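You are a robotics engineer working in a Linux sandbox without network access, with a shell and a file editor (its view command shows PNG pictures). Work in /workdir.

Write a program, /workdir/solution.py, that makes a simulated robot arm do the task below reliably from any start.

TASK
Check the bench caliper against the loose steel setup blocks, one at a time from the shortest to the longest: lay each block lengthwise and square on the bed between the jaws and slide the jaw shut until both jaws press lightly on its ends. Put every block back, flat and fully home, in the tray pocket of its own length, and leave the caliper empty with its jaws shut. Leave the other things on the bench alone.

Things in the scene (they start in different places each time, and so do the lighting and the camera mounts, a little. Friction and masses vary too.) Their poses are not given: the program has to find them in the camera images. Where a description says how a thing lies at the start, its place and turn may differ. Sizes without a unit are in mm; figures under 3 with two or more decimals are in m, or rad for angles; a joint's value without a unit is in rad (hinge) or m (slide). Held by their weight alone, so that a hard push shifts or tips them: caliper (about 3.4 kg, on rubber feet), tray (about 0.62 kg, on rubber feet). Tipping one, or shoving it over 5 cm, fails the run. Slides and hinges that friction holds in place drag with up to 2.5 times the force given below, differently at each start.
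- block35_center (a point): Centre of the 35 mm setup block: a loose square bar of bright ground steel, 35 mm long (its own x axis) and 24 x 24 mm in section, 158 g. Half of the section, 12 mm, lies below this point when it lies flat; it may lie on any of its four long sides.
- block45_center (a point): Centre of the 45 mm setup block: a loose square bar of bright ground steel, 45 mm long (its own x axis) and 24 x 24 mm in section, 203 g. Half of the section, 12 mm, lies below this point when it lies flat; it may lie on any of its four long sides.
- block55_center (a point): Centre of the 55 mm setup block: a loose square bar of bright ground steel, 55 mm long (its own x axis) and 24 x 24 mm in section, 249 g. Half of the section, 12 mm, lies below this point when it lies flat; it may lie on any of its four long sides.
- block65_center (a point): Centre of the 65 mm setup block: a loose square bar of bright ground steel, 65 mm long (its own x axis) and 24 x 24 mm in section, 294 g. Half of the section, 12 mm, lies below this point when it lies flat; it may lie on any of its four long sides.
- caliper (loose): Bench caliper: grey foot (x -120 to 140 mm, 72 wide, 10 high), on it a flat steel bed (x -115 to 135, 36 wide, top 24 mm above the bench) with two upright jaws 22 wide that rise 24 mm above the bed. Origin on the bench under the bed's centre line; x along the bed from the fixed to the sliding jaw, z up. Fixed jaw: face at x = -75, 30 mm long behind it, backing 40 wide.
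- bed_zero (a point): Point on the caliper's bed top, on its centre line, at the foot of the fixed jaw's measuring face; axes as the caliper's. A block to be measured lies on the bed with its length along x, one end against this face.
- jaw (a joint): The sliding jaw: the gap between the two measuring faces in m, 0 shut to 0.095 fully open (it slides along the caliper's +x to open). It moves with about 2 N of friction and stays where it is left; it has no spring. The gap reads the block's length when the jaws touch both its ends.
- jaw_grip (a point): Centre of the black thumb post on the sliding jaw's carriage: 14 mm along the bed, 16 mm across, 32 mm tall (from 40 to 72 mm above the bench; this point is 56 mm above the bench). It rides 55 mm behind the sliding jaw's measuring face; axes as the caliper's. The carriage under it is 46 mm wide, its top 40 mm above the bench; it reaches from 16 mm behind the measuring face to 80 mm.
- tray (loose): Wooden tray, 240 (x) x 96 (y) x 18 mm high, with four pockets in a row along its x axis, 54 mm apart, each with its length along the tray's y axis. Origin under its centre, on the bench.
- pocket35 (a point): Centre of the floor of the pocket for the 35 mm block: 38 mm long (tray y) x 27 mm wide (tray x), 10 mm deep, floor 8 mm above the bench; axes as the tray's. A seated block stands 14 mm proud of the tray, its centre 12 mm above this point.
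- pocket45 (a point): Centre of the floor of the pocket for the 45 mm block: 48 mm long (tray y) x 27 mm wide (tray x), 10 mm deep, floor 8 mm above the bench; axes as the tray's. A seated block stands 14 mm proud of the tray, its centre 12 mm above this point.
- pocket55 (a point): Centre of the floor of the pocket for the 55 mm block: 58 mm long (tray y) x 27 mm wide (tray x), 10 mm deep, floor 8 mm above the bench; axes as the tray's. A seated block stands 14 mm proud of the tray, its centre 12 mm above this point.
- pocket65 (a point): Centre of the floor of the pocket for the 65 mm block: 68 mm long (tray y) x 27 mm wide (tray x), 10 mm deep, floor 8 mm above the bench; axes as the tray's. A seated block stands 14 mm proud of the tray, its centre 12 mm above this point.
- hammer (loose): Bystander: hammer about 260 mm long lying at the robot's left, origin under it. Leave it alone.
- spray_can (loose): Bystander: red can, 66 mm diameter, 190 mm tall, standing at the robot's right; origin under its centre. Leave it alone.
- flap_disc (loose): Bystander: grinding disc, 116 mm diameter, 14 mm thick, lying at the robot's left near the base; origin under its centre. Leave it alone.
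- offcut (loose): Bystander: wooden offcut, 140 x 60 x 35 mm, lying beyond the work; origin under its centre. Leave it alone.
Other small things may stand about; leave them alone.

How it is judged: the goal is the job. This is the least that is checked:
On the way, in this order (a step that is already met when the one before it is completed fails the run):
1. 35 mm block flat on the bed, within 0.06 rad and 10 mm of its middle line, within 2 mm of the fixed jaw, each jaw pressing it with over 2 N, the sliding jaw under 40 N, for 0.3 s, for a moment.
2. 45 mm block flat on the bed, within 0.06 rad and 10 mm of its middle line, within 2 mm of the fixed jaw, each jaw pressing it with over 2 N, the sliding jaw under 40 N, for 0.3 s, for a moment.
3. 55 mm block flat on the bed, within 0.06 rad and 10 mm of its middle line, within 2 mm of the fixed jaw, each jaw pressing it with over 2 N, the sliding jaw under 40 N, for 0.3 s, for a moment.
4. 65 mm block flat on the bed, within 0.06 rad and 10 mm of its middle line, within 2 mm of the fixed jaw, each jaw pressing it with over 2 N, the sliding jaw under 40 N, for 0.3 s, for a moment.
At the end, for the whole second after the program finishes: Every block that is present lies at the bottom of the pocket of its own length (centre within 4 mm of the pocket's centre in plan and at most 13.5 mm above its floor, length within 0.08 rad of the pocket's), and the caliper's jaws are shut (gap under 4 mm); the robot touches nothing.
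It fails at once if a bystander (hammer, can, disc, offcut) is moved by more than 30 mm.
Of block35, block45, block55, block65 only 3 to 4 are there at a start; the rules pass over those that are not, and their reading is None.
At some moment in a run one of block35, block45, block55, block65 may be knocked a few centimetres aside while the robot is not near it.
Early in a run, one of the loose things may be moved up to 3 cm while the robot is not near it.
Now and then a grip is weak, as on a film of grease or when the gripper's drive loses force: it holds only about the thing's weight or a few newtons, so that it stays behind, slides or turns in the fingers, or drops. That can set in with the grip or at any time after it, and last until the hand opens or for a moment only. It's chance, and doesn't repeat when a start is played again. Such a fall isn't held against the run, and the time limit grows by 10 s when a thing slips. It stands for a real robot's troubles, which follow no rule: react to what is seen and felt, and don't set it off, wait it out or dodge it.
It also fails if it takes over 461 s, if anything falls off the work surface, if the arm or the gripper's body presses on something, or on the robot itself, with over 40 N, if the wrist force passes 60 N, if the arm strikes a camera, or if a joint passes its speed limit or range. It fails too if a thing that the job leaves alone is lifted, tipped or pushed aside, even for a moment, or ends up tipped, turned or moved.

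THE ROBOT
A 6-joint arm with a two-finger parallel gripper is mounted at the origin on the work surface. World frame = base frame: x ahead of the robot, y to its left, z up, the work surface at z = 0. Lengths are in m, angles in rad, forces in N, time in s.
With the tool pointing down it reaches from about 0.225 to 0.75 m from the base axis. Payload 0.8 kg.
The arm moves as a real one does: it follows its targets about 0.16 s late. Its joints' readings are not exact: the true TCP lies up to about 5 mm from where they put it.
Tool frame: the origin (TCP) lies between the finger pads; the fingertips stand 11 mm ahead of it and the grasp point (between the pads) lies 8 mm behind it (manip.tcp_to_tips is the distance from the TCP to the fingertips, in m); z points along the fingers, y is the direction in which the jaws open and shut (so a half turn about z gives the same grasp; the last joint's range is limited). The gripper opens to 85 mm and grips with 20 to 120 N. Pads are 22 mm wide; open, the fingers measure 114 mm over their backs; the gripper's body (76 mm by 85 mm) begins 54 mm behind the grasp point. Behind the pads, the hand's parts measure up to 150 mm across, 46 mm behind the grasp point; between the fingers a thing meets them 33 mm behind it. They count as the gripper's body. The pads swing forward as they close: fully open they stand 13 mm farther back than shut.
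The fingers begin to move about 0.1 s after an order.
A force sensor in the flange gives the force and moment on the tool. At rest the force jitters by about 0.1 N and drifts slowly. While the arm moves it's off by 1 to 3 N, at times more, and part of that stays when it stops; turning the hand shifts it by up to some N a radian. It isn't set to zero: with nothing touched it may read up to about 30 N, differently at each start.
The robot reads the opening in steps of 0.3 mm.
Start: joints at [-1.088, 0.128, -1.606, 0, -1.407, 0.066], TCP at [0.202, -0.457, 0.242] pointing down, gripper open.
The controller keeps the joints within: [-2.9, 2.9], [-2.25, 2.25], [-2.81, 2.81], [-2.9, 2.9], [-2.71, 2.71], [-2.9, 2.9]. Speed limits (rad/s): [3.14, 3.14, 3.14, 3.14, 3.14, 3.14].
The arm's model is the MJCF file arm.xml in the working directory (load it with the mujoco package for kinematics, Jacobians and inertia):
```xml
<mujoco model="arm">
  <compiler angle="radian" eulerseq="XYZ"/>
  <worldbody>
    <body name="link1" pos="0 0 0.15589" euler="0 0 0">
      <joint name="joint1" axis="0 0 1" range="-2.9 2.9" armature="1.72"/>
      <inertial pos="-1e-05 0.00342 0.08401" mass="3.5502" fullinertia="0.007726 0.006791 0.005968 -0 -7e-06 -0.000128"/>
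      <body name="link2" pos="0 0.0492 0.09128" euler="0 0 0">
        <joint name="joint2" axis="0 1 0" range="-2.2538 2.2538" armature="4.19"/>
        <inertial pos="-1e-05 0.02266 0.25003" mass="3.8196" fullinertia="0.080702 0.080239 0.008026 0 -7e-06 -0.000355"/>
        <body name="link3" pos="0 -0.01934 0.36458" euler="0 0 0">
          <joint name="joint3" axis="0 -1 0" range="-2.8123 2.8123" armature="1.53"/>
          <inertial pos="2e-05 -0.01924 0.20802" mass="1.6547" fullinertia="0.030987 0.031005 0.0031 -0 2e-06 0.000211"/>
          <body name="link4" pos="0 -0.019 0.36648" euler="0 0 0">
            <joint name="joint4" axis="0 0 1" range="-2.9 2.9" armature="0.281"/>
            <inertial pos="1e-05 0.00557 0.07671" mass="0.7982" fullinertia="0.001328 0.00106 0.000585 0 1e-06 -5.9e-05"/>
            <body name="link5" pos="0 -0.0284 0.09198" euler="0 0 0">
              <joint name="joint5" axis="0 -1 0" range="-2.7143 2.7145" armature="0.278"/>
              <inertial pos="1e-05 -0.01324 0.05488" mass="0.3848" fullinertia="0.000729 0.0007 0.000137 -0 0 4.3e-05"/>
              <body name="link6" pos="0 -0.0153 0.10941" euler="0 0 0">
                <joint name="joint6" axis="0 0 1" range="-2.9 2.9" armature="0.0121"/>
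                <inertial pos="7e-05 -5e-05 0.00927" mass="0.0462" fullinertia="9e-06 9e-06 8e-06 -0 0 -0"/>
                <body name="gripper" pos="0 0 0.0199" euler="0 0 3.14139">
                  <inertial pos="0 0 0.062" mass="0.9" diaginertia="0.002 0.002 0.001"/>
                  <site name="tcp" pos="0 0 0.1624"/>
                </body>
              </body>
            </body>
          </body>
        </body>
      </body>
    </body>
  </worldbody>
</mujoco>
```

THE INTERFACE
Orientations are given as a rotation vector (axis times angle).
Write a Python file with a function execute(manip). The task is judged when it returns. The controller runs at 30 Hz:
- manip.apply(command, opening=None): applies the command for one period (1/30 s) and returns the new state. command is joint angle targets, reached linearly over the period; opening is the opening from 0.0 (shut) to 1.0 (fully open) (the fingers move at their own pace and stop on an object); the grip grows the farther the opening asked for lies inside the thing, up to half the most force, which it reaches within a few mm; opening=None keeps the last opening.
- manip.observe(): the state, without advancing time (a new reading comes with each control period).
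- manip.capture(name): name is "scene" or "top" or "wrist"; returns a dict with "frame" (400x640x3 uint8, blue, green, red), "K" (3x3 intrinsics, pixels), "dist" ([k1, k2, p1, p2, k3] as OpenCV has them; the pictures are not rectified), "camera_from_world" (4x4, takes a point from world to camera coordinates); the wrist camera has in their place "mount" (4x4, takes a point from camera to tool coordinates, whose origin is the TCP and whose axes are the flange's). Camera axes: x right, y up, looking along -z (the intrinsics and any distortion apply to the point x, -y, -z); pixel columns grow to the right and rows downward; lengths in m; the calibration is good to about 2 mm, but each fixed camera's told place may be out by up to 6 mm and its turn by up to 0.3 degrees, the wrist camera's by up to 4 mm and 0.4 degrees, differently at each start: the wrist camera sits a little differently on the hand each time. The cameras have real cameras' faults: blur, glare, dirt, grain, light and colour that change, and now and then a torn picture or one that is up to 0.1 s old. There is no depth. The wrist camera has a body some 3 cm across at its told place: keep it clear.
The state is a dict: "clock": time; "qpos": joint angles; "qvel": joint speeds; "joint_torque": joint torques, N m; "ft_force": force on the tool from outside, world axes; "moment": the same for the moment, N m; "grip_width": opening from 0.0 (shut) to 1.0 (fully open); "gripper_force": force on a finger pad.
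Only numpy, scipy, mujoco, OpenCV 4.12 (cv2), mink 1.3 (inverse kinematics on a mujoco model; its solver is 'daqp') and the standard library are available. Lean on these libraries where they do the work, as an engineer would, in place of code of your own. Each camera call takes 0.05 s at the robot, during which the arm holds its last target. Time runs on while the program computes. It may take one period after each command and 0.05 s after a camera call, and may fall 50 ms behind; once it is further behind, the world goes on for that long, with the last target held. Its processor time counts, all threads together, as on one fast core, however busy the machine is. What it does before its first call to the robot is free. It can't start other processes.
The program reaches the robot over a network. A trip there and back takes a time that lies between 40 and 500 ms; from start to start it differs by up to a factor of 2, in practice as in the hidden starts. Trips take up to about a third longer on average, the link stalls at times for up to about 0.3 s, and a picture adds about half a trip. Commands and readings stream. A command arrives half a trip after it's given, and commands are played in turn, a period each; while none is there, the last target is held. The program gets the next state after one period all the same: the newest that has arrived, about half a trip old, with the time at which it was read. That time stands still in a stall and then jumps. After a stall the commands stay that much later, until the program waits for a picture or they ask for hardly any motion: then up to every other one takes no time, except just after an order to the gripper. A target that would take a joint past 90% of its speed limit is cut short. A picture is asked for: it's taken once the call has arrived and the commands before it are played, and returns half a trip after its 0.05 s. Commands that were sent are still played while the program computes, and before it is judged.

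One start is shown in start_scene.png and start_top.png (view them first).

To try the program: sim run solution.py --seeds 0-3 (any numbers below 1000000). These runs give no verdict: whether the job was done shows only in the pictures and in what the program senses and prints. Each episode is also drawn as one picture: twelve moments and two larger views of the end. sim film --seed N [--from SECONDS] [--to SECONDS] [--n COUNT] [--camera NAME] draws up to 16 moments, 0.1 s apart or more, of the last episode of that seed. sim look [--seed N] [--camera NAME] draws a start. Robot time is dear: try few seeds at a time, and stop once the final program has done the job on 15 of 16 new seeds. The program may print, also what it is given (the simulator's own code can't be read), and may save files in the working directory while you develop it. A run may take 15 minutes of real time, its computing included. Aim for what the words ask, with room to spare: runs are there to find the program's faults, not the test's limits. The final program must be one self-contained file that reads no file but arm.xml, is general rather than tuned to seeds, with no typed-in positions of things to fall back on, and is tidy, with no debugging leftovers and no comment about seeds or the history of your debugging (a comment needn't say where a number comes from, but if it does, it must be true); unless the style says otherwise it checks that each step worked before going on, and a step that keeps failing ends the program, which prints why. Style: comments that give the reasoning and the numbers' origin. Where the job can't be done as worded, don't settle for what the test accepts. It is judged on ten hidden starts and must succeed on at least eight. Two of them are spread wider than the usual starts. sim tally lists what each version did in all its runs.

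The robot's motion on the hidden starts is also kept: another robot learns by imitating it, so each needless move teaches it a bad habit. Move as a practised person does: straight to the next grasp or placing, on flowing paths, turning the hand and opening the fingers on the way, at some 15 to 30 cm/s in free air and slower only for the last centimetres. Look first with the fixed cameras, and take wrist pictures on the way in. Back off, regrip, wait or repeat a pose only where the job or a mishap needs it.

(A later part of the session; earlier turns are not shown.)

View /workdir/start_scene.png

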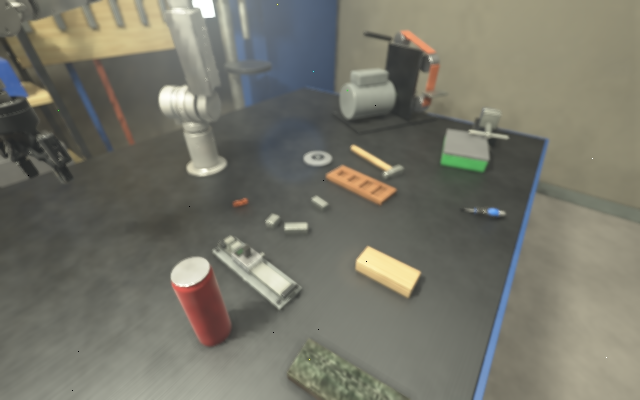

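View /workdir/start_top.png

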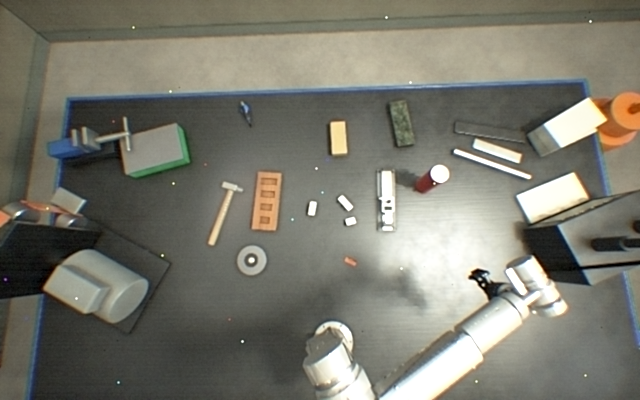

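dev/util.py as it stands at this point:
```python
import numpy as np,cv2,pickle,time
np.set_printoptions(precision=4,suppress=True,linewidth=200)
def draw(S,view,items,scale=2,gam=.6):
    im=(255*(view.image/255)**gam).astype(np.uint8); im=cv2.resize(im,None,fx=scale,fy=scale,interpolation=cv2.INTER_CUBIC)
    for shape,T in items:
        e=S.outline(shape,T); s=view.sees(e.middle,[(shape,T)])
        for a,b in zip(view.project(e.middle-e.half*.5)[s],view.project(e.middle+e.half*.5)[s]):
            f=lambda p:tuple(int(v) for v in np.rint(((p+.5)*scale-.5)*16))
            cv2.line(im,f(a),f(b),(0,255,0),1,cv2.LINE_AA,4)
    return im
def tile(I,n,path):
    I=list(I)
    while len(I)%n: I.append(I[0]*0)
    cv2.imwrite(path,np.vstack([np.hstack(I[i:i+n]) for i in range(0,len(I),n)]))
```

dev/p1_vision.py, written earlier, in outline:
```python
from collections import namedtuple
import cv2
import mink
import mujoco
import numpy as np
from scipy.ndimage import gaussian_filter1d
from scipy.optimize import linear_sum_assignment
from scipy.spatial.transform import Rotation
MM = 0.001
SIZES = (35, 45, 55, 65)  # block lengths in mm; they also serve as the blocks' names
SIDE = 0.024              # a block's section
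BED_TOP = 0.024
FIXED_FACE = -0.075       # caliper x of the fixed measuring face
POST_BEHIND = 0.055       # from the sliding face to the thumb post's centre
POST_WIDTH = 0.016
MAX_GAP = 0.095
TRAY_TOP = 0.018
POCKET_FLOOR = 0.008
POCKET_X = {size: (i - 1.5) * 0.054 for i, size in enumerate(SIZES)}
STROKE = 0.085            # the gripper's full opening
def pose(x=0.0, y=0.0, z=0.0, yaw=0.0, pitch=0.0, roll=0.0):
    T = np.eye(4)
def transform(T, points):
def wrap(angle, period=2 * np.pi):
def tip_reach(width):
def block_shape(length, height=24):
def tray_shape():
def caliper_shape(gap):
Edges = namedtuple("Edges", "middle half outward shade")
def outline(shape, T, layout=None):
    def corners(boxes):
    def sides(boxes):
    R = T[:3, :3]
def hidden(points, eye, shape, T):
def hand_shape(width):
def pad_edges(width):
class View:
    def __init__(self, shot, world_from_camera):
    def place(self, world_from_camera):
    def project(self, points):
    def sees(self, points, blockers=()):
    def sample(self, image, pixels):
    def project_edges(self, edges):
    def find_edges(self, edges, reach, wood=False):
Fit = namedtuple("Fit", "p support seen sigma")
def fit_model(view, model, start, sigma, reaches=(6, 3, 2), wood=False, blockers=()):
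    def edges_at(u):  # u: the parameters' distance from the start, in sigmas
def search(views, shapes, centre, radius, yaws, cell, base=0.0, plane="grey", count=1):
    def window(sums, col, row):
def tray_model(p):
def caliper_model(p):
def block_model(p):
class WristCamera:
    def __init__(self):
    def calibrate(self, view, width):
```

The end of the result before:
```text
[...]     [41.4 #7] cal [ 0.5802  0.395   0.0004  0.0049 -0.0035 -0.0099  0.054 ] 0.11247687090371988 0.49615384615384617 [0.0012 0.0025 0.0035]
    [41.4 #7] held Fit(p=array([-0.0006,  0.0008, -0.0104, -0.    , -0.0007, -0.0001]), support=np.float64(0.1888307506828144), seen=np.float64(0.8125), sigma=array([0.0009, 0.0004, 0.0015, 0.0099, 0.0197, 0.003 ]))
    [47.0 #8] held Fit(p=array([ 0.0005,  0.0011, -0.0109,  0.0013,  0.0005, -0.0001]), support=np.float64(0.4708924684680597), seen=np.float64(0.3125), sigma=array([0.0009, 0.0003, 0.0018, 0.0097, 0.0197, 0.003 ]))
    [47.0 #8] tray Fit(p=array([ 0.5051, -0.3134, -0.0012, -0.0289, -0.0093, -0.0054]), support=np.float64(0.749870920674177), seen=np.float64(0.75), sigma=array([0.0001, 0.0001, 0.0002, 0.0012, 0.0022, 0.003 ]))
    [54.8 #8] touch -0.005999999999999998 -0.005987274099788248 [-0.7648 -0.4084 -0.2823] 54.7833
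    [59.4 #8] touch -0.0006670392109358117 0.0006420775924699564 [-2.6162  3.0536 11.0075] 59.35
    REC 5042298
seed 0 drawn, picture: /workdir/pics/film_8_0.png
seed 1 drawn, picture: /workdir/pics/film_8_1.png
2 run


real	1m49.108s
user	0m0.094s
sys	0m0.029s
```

```bash
cd /workdir; cat > dev/show.py <<'E'
# show.py seed cap[,cap..] [scale] [nooverlay]
import sys
from util import *
import p1_vision as S
caps,log,notes=pickle.load(open(f'data/r{sys.argv[1]}.pkl','rb')); ims=[]
sc=float(sys.argv[3]) if len(sys.argv)>3 else 1.5
for i in map(int,sys.argv[2].split(',')):
    v=S.View(caps[i],np.eye(4)); items=[]
    for n in notes:
        if n['cap']==i and len(sys.argv)<5 and (caps[i]['name']!='wrist' or n['eye'][2]<.55): v.P,v.eye=n['P'],n['eye']; v.blockers=n['blockers'][:1]; items.append(n['item'])
    im=draw(S,v,items,sc); cv2.putText(im,str(i),(5,25),0,1,(0,255,255),2); ims.append(im)
tile(ims,min(len(ims),int(3/sc)),'m.png')
E
cat > dev/trace.py <<'E'
# trace.py seed t0 t1 [step]
import sys,mujoco
from util import *
m=mujoco.MjModel.from_xml_path('arm.xml'); d=mujoco.MjData(m)
def fk(q):
    d.qpos[:]=q; mujoco.mj_kinematics(m,d); return d.site_xpos[0].copy()*1000
caps,log,notes=pickle.load(open(f'data/r{sys.argv[1]}.pkl','rb'))
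np.set_printoptions(precision=1,floatmode='fixed')
for q,op,s in log[::int(sys.argv[4]) if len(sys.argv)>4 else 2]:
    if float(sys.argv[2])<=s['clock']<=float(sys.argv[3]): print(f"{s['clock']:.2f}",fk(q),fk(s['qpos']),f"op {op*85:.1f} w {s['grip_width']*85:.1f} g {s['gripper_force']:.1f}",s['ft_force'])
E
python dev/show.py 0 2,3 3; cp m.png m2.png; python dev/show.py 1 4,5,8,9; python dev/trace.py 0 7.3 10; python dev/trace.py 1 14.3 16.4 3;python dev/trace.py 1 57 60 3
```

View /workdir/m.png

View /workdir/m2.png

```text
7.34 [ 610.4 -233.2  102.7] [ 610.6 -233.2  105.5] op 42.0 w 42.0 g 0.0 [  0.9  10.9 -20.0]
7.38 [ 610.1 -233.2   97.4] [ 610.6 -233.2  105.5] op 42.0 w 42.0 g 0.0 [  1.1  10.8 -19.9]
7.47 [ 609.6 -233.2   90.0] [ 610.6 -233.2  105.5] op 42.0 w 42.0 g 0.0 [  0.9  10.8 -19.9]
7.53 [ 609.1 -233.2   82.0] [ 610.6 -233.2  105.5] op 42.0 w 42.0 g 0.0 [  0.9  11.1 -20.0]
7.58 [ 608.6 -233.2   74.0] [ 610.6 -233.2  105.5] op 42.0 w 42.0 g 0.0 [  1.1  11.0 -19.8]
7.66 [ 608.1 -233.2   66.6] [ 610.8 -233.2  105.4] op 42.0 w 42.0 g 0.0 [  1.0  11.2 -20.0]
7.73 [ 607.8 -233.2   61.5] [ 611.2 -233.4  105.0] op 42.0 w 42.0 g 0.0 [  1.1  11.5 -19.6]
7.80 [ 607.6 -233.2   59.3] [ 611.4 -233.5  102.9] op 42.0 w 42.0 g 0.0 [  1.6  11.3 -19.3]
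7.85 [ 607.6 -233.2   59.0] [ 611.3 -233.5   99.7] op 42.0 w 42.0 g 0.0 [  1.9  10.6 -19.0]
7.94 [ 607.6 -233.2   59.0] [ 610.3 -233.4   90.6] op 13.0 w 42.0 g 0.0 [  0.8  10.8 -19.1]
8.01 [ 607.6 -233.2   59.0] [ 609.4 -233.3   82.8] op 13.0 w 42.0 g 0.0 [  0.8  10.2 -19.8]
8.07 [ 607.6 -233.2   59.0] [ 608.7 -233.2   76.0] op 13.0 w 42.0 g 0.0 [  0.7  11.3 -19.9]
8.12 [ 607.6 -233.2   59.0] [ 608.2 -233.2   70.6] op 13.0 w 42.0 g 0.0 [  0.8  10.7 -19.8]
8.20 [ 607.6 -233.2   59.0] [ 607.6 -233.1   63.9] op 13.0 w 42.0 g 0.0 [  0.7  10.6 -20.0]
8.27 [ 607.6 -233.2   59.0] [ 607.3 -233.1   61.1] op 13.0 w 42.0 g 0.0 [  1.0  10.7 -20.1]
8.32 [ 607.6 -233.2   59.0] [ 607.4 -233.1   60.1] op 13.0 w 39.6 g 0.0 [  1.0   9.6 -19.4]
8.41 [ 607.6 -233.2   59.0] [ 607.7 -233.2   59.7] op 13.0 w 27.6 g 0.0 [  0.8  10.2 -19.5]
8.47 [ 607.6 -233.2   59.0] [ 607.8 -233.3   59.7] op 13.0 w 18.8 g 0.0 [  0.8  10.4 -19.4]
8.53 [ 607.6 -233.2   59.0] [ 607.8 -233.6   59.8] op 13.0 w 14.6 g 59.4 [ -0.6  12.3 -13.2]
8.59 [ 607.6 -233.2   59.0] [ 607.8 -233.6   59.8] op 13.0 w 14.6 g 59.4 [ -0.5  12.1 -12.9]
8.65 [ 607.6 -233.2   59.0] [ 607.8 -233.6   59.8] op 13.0 w 14.6 g 59.4 [ -0.4  11.7 -13.0]
8.73 [ 607.6 -233.2   59.0] [ 607.8 -233.6   59.8] op 13.0 w 14.6 g 59.4 [ -0.3  11.9 -12.8]
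8.81 [ 607.6 -233.2   59.0] [ 607.8 -233.6   59.8] op 13.0 w 14.6 g 59.4 [ -0.5  11.8 -12.7]
8.86 [ 607.6 -233.2   59.0] [ 607.8 -233.6   59.8] op 13.0 w 14.6 g 59.4 [ -0.5  11.8 -13.1]
8.94 [ 607.1 -233.1   59.0] [ 607.8 -233.5   59.8] op 13.0 w 14.6 g 59.4 [ -0.3  11.8 -13.0]
8.98 [ 605.1 -232.7   59.0] [ 607.8 -233.6   59.8] op 13.0 w 14.6 g 59.4 [ -0.7  11.8 -12.7]
9.03 [ 603.5 -232.4   59.0] [ 607.8 -233.6   59.8] op 13.0 w 14.6 g 59.4 [ -0.4  11.9 -12.7]
9.12 [ 603.4 -232.4   59.0] [ 607.8 -233.6   59.8] op 13.0 w 14.6 g 59.4 [ -0.5  12.1 -12.6]
9.20 [ 603.4 -232.4   59.0] [ 607.8 -233.6   59.8] op 42.0 w 14.6 g 59.4 [ -0.5  11.9 -13.0]
9.28 [ 603.4 -232.4   59.0] [ 607.8 -233.6   59.8] op 42.0 w 14.6 g 59.4 [ -0.5  12.1 -12.7]
9.33 [ 603.4 -232.4   59.0] [ 607.8 -233.5   59.8] op 42.0 w 14.6 g 59.2 [  1.7  11.3 -14.8]
9.39 [ 603.4 -232.4   59.0] [ 607.8 -233.5   59.8] op 42.0 w 14.6 g 58.8 [  4.5  10.4 -16.6]
9.44 [ 603.4 -232.4   59.0] [ 607.5 -233.5   59.9] op 42.0 w 14.6 g 58.8 [  5.4   9.5 -16.4]
9.54 [ 603.4 -232.4   59.0] [ 605.6 -233.1   59.8] op 42.0 w 14.6 g 58.8 [  5.8   9.1 -16.8]
9.59 [ 603.4 -232.4   59.0] [ 604.5 -232.8   59.4] op 42.0 w 18.3 g 0.0 [  1.6  10.2 -19.3]
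9.65 [ 603.4 -232.4   59.0] [ 602.7 -232.2   58.1] op 42.0 w 26.6 g 0.0 [  1.4   9.6 -19.6]
9.73 [ 603.4 -232.4   59.5] [ 602.1 -232.0   57.6] op 42.0 w 39.1 g 0.0 [  1.2  10.1 -20.1]
9.81 [ 603.4 -232.4   63.0] [ 602.2 -232.1   57.7] op 42.0 w 42.0 g 0.0 [  1.3   9.7 -19.8]
9.88 [ 603.4 -232.4   70.5] [ 602.2 -232.1   57.8] op 42.0 w 42.0 g 0.0 [  1.3  10.1 -19.9]
9.91 [ 603.3 -232.4   81.1] [ 602.3 -232.1   57.9] op 42.0 w 42.0 g 0.0 [  1.2   9.9 -19.7]
10.00 [ 603.3 -232.5   92.0] [ 602.4 -232.1   58.1] op 42.0 w 42.0 g 0.0 [  1.3   9.8 -19.7]
14.32 [617.8  49.9  27.6] [620.3  49.4  75.4] op 42.0 w 42.0 g 0.0 [ 2.8 -9.1 -4.1]
14.39 [617.5  49.9  21.3] [620.1  49.4  70.2] op 42.0 w 42.0 g 0.0 [ 3.0 -9.7 -4.1]
14.50 [617.4  49.9  19.9] [619.3  49.3  58.4] op 42.0 w 42.0 g 0.0 [ 2.6 -8.2 -6.0]
14.61 [617.4  49.9  19.9] [618.5  49.2  45.5] op 20.0 w 42.0 g 0.0 [ 3.5 -9.1 -4.8]
14.72 [617.4  49.9  19.9] [617.8  49.1  33.4] op 20.0 w 42.0 g 0.0 [ 3.2 -9.8 -4.8]
14.79 [617.4  49.9  19.9] [617.4  49.2  26.8] op 20.0 w 42.0 g 0.0 [  3.8 -10.0  -5.3]
14.91 [617.4  49.9  19.9] [617.2  49.5  21.6] op 20.0 w 42.0 g 0.0 [ 2.8 -9.2 -4.9]
15.01 [617.4  49.9  19.9] [617.5  49.7  20.7] op 20.0 w 30.0 g 0.0 [  3.0 -10.0  -4.9]
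15.12 [617.4  49.9  19.9] [617.9  49.8  20.9] op 20.0 w 22.2 g 62.2 [  1.5 -10.1   1.8]
15.20 [617.4  49.9  19.9] [617.9  49.8  20.9] op 20.0 w 22.2 g 62.2 [  1.9 -10.3   1.7]
15.32 [617.4  49.9  19.9] [617.9  49.8  20.9] op 20.0 w 22.2 g 62.2 [  1.9 -10.2   1.7]
15.43 [617.4  49.9  19.9] [617.9  49.8  20.9] op 20.0 w 22.2 g 62.2 [  2.0 -10.3   1.7]
15.53 [617.4  49.9  19.9] [617.9  49.8  20.9] op 20.0 w 22.2 g 62.2 [  1.7 -10.2   1.6]
15.62 [617.4  49.9  19.9] [617.9  49.8  20.9] op 20.0 w 22.2 g 62.2 [  2.0 -10.3   1.4]
15.72 [617.4  49.9  21.2] [617.9  49.8  20.9] op 20.0 w 22.2 g 62.2 [  1.9 -10.5   1.7]
15.80 [617.4  49.9  29.3] [617.9  49.8  20.9] op 20.0 w 22.2 g 62.2 [  1.9 -10.2   1.5]
15.88 [617.4  49.9  46.6] [617.9  49.8  20.9] op 20.0 w 22.2 g 62.2 [  1.6 -10.2   1.7]
16.02 [617.4  49.9  69.6] [617.9  49.8  20.9] op 20.0 w 22.2 g 62.2 [  1.9 -10.2   1.8]
16.12 [616.9  51.8  91.1] [617.8  49.8  21.0] op 20.0 w 22.2 g 61.3 [ 3.1 -9.9 -7.3]
16.22 [614.8  60.3 104.8] [615.9  49.6  25.1] op 20.0 w 22.2 g 61.3 [ 2.3 -9.7 -8.0]
16.32 [610.3  77.9 109.5] [615.7  49.6  40.3] op 20.0 w 22.2 g 61.3 [ 3.5 -8.8 -7.6]
57.08 [ 425.1 -311.5   31.5] [ 425.4 -311.7   32.7] op 20.0 w 20.1 g 0.0 [-1.5 -4.7 -4.6]
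57.19 [ 425.1 -311.5   31.3] [ 425.4 -311.7   32.5] op 20.0 w 20.1 g 0.0 [-1.2 -4.1 -5.1]
57.27 [ 425.1 -311.5   31.1] [ 425.4 -311.7   32.2] op 20.0 w 20.1 g 0.0 [-1.3 -4.1 -5.3]
57.38 [ 425.1 -311.5   30.9] [ 425.2 -311.6   31.9] op 20.0 w 20.1 g 0.0 [-1.1 -4.4 -4.5]
57.49 [ 425.1 -311.5   30.7] [ 425.1 -311.6   31.6] op 20.0 w 20.1 g 0.0 [-1.4 -4.5 -4.4]
57.59 [ 425.1 -311.5   30.5] [ 425.1 -311.5   31.4] op 20.0 w 20.1 g 0.0 [-1.3 -4.2 -4.6]
57.67 [ 425.1 -311.5   30.3] [ 425.1 -311.5   31.2] op 20.0 w 20.1 g 0.0 [-1.0 -4.2 -4.4]
57.79 [ 425.1 -311.5   30.1] [ 425.1 -311.5   30.9] op 20.0 w 20.1 g 0.0 [-0.5 -4.3 -4.4]
57.88 [ 425.1 -311.5   29.9] [ 425.1 -311.5   30.7] op 20.0 w 20.1 g 0.0 [-0.8 -4.2 -4.0]
57.98 [ 425.1 -311.5   29.7] [ 425.1 -311.5   30.5] op 20.0 w 20.1 g 0.0 [-1.3 -4.0 -4.1]
58.07 [ 425.1 -311.5   29.5] [ 425.1 -311.5   30.4] op 20.0 w 20.1 g 0.0 [-1.2 -4.2 -4.4]
58.17 [ 425.1 -311.5   29.3] [ 425.1 -311.5   30.2] op 20.0 w 20.1 g 0.0 [-1.0 -4.3 -4.1]
58.27 [ 425.1 -311.5   29.1] [ 425.1 -311.5   30.0] op 20.0 w 20.1 g 0.0 [-1.3 -4.1 -4.5]
58.36 [ 425.1 -311.5   28.9] [ 425.1 -311.5   29.9] op 20.0 w 20.1 g 0.7 [-1.6 -3.7 -3.0]
58.48 [ 425.1 -311.5   28.7] [ 425.1 -311.5   29.9] op 20.0 w 20.1 g 1.6 [-2.0 -3.5 -1.2]
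58.58 [ 425.1 -311.5   28.5] [ 425.2 -311.5   29.8] op 20.0 w 20.1 g 2.5 [-2.4 -3.0  0.6]
58.68 [ 425.1 -311.5   28.3] [ 425.2 -311.5   29.8] op 20.0 w 20.1 g 3.4 [-2.6 -2.8  2.4]
58.78 [ 425.1 -311.5   28.3] [ 425.2 -311.5   29.7] op 20.0 w 20.1 g 4.0 [-2.9 -2.1  3.4]
58.88 [ 425.1 -311.5   28.3] [ 425.2 -311.5   29.7] op 20.0 w 20.1 g 4.7 [-3.5 -2.2  4.7]
58.98 [ 425.1 -311.5   28.3] [ 425.2 -311.5   29.7] op 20.0 w 20.1 g 5.4 [-4.0 -1.6  6.0]
59.09 [ 425.1 -311.5   28.3] [ 425.2 -311.5   29.7] op 20.0 w 20.1 g 5.6 [-4.0 -1.5  6.7]
59.18 [ 425.1 -311.5   28.3] [ 425.2 -311.5   29.7] op 20.0 w 20.1 g 5.7 [-3.8 -1.7  6.8]
59.28 [ 425.1 -311.5   28.3] [ 425.2 -311.5   29.7] op 20.0 w 20.1 g 5.7 [-3.9 -1.2  6.8]
59.38 [ 425.1 -311.5   28.3] [ 425.2 -311.5   29.7] op 42.0 w 20.1 g 5.7 [-4.4 -1.5  6.8]
59.48 [ 425.1 -311.5   28.3] [ 425.2 -311.5   29.7] op 42.0 w 20.1 g 5.7 [-4.1 -1.3  6.8]
59.58 [ 425.1 -311.5   28.3] [ 425.2 -311.5   29.7] op 42.0 w 20.1 g 5.7 [-4.0 -1.4  6.8]
59.67 [ 425.1 -311.5   28.3] [ 425.2 -311.6   29.7] op 42.0 w 20.1 g 5.7 [-4.0 -1.4  6.6]
59.78 [ 425.1 -311.5   28.3] [ 424.9 -311.7   29.6] op 42.0 w 23.5 g 4.8 [-7.8 -4.1  5.0]
59.88 [ 425.1 -311.5   28.4] [ 424.8 -311.7   28.7] op 42.0 w 38.1 g 0.0 [-0.5 -4.2 -4.8]
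59.98 [ 425.0 -311.5   31.9] [ 425.1 -311.7   28.1] op 42.0 w 42.0 g 0.3 [-1.0 -5.1 -4.1]
```

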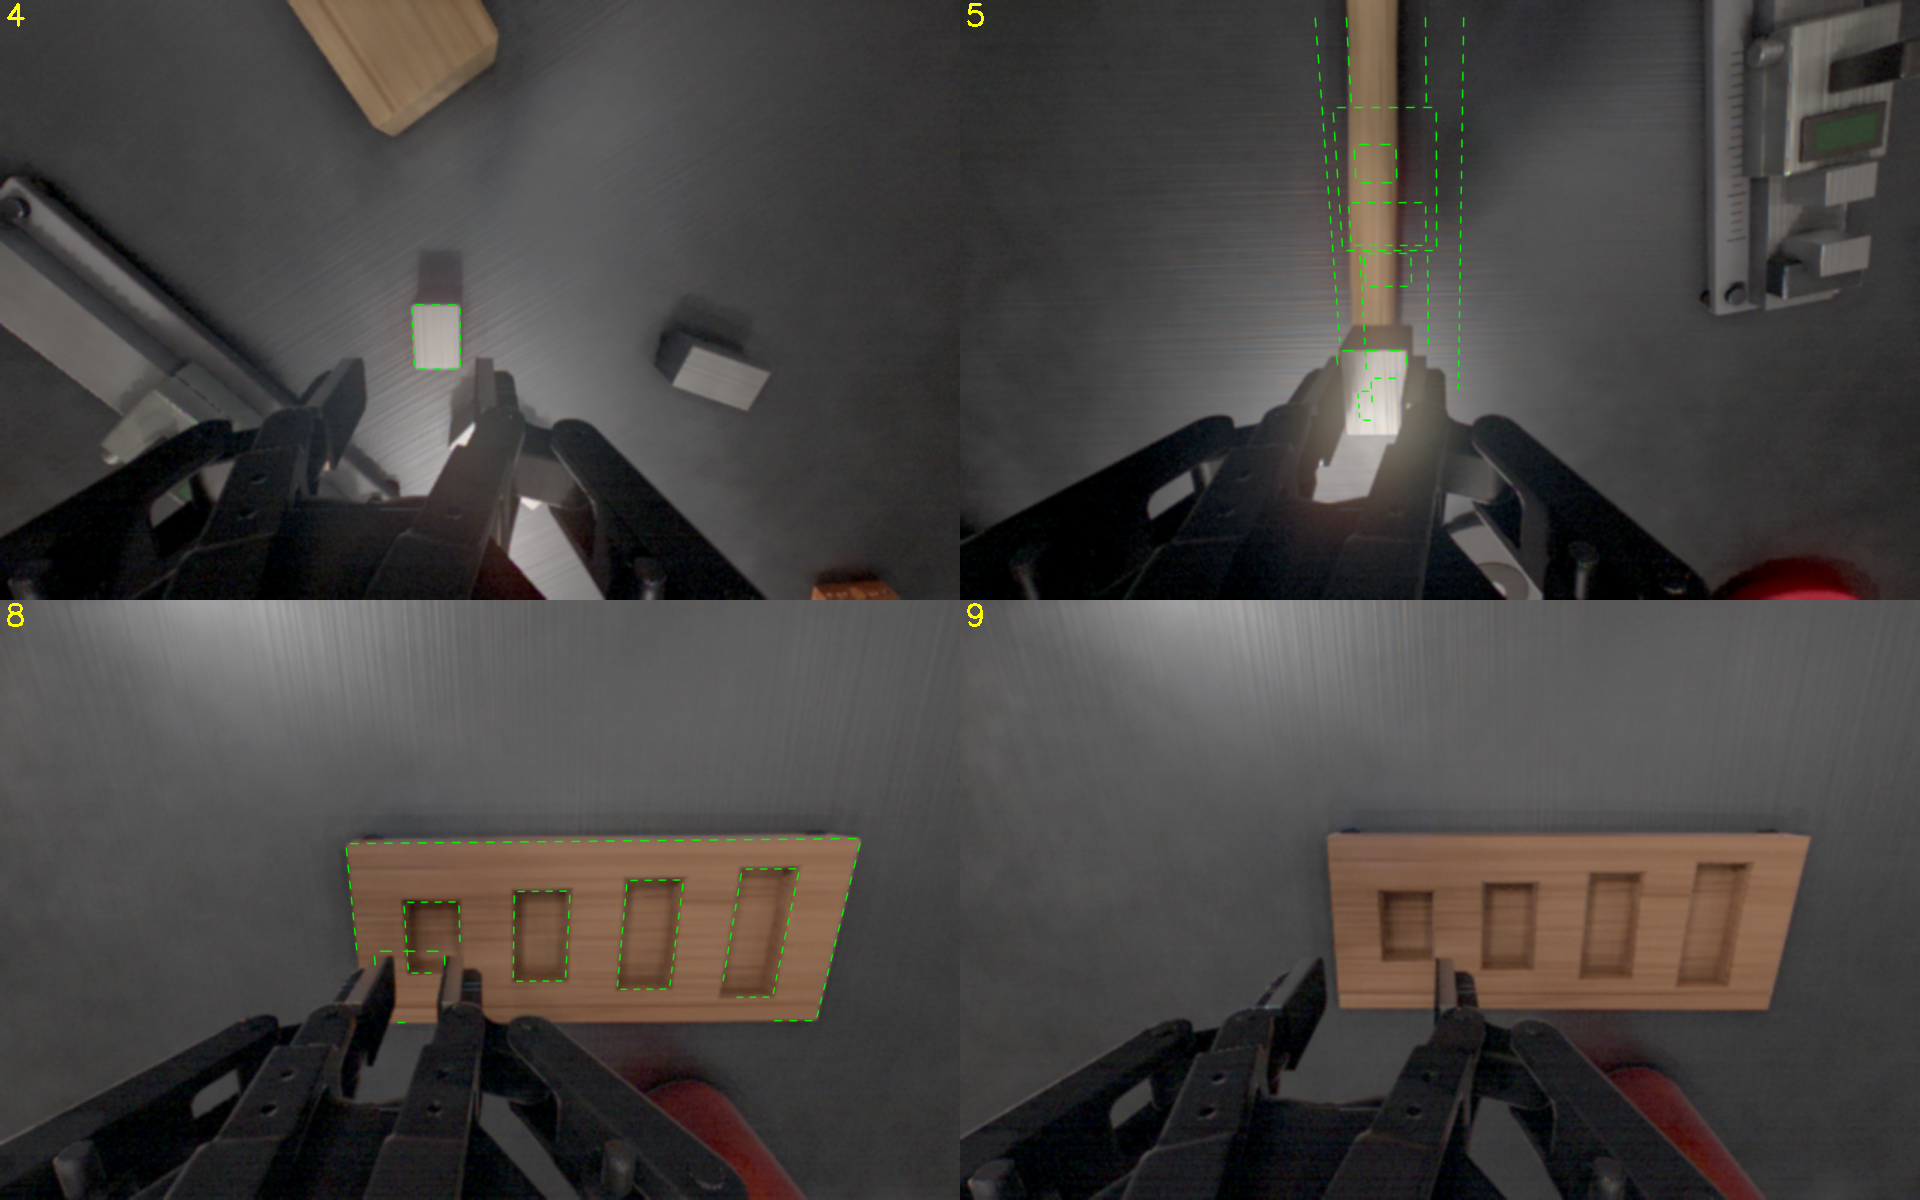

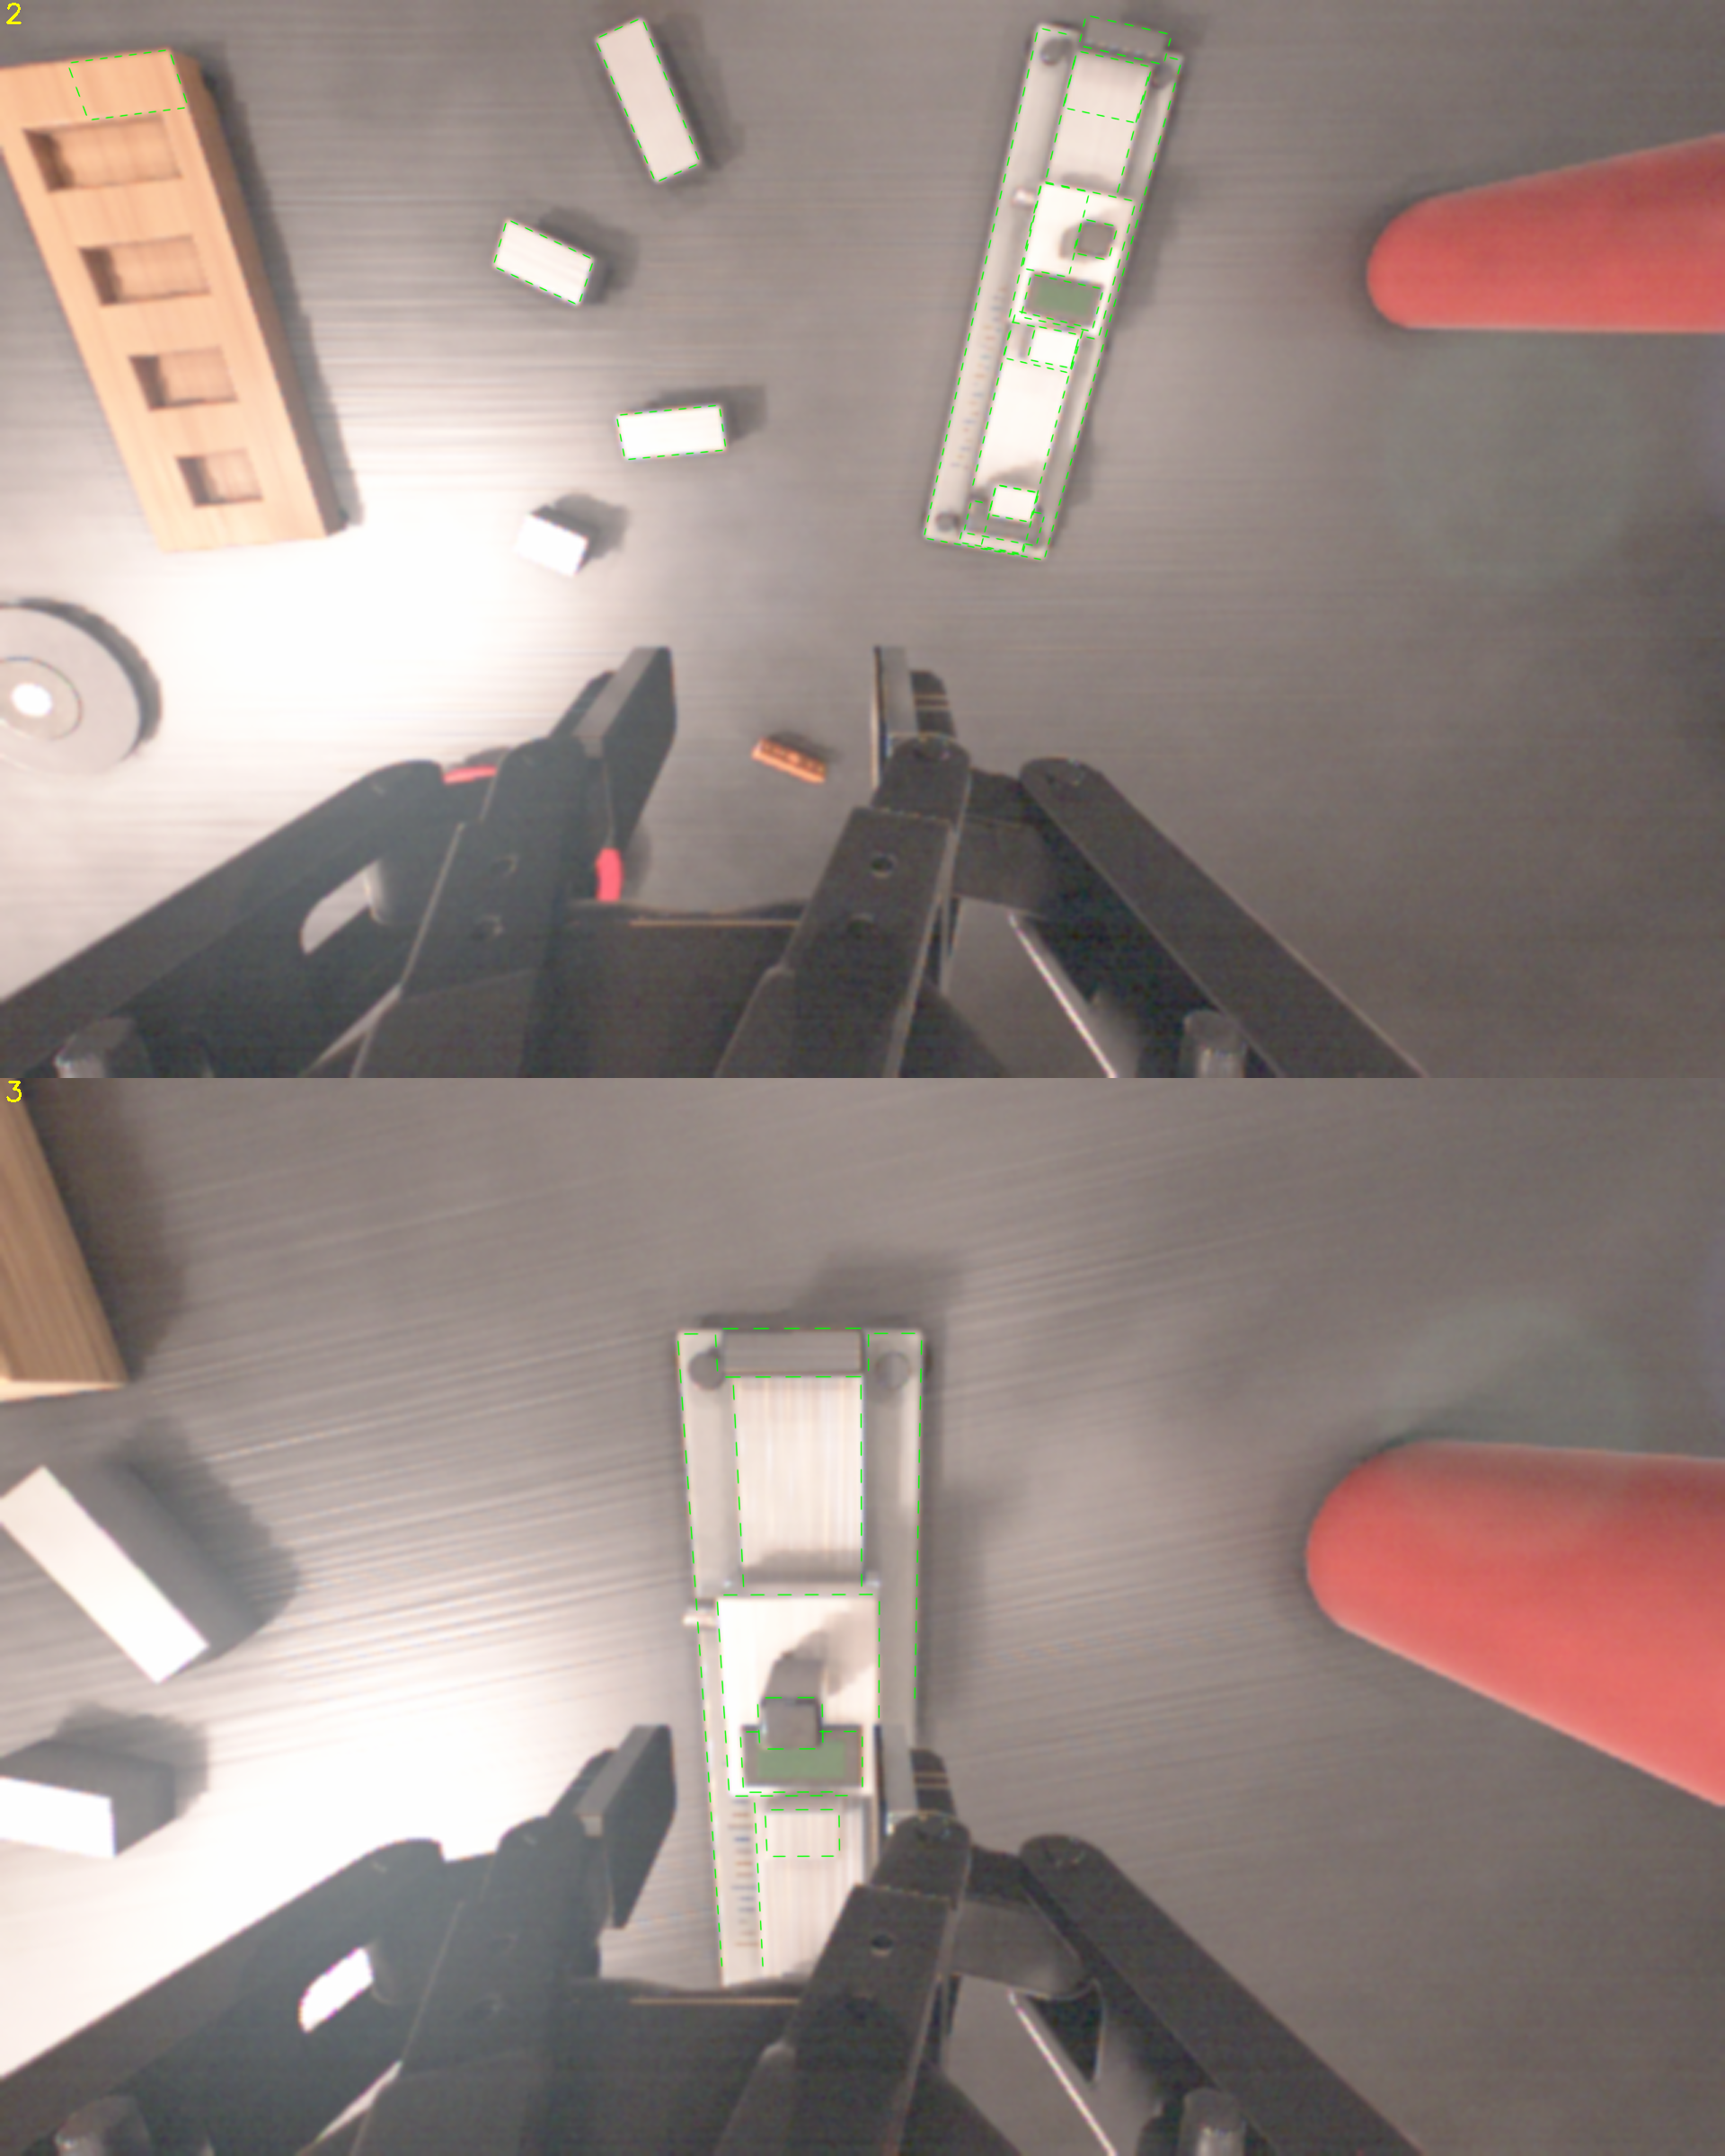

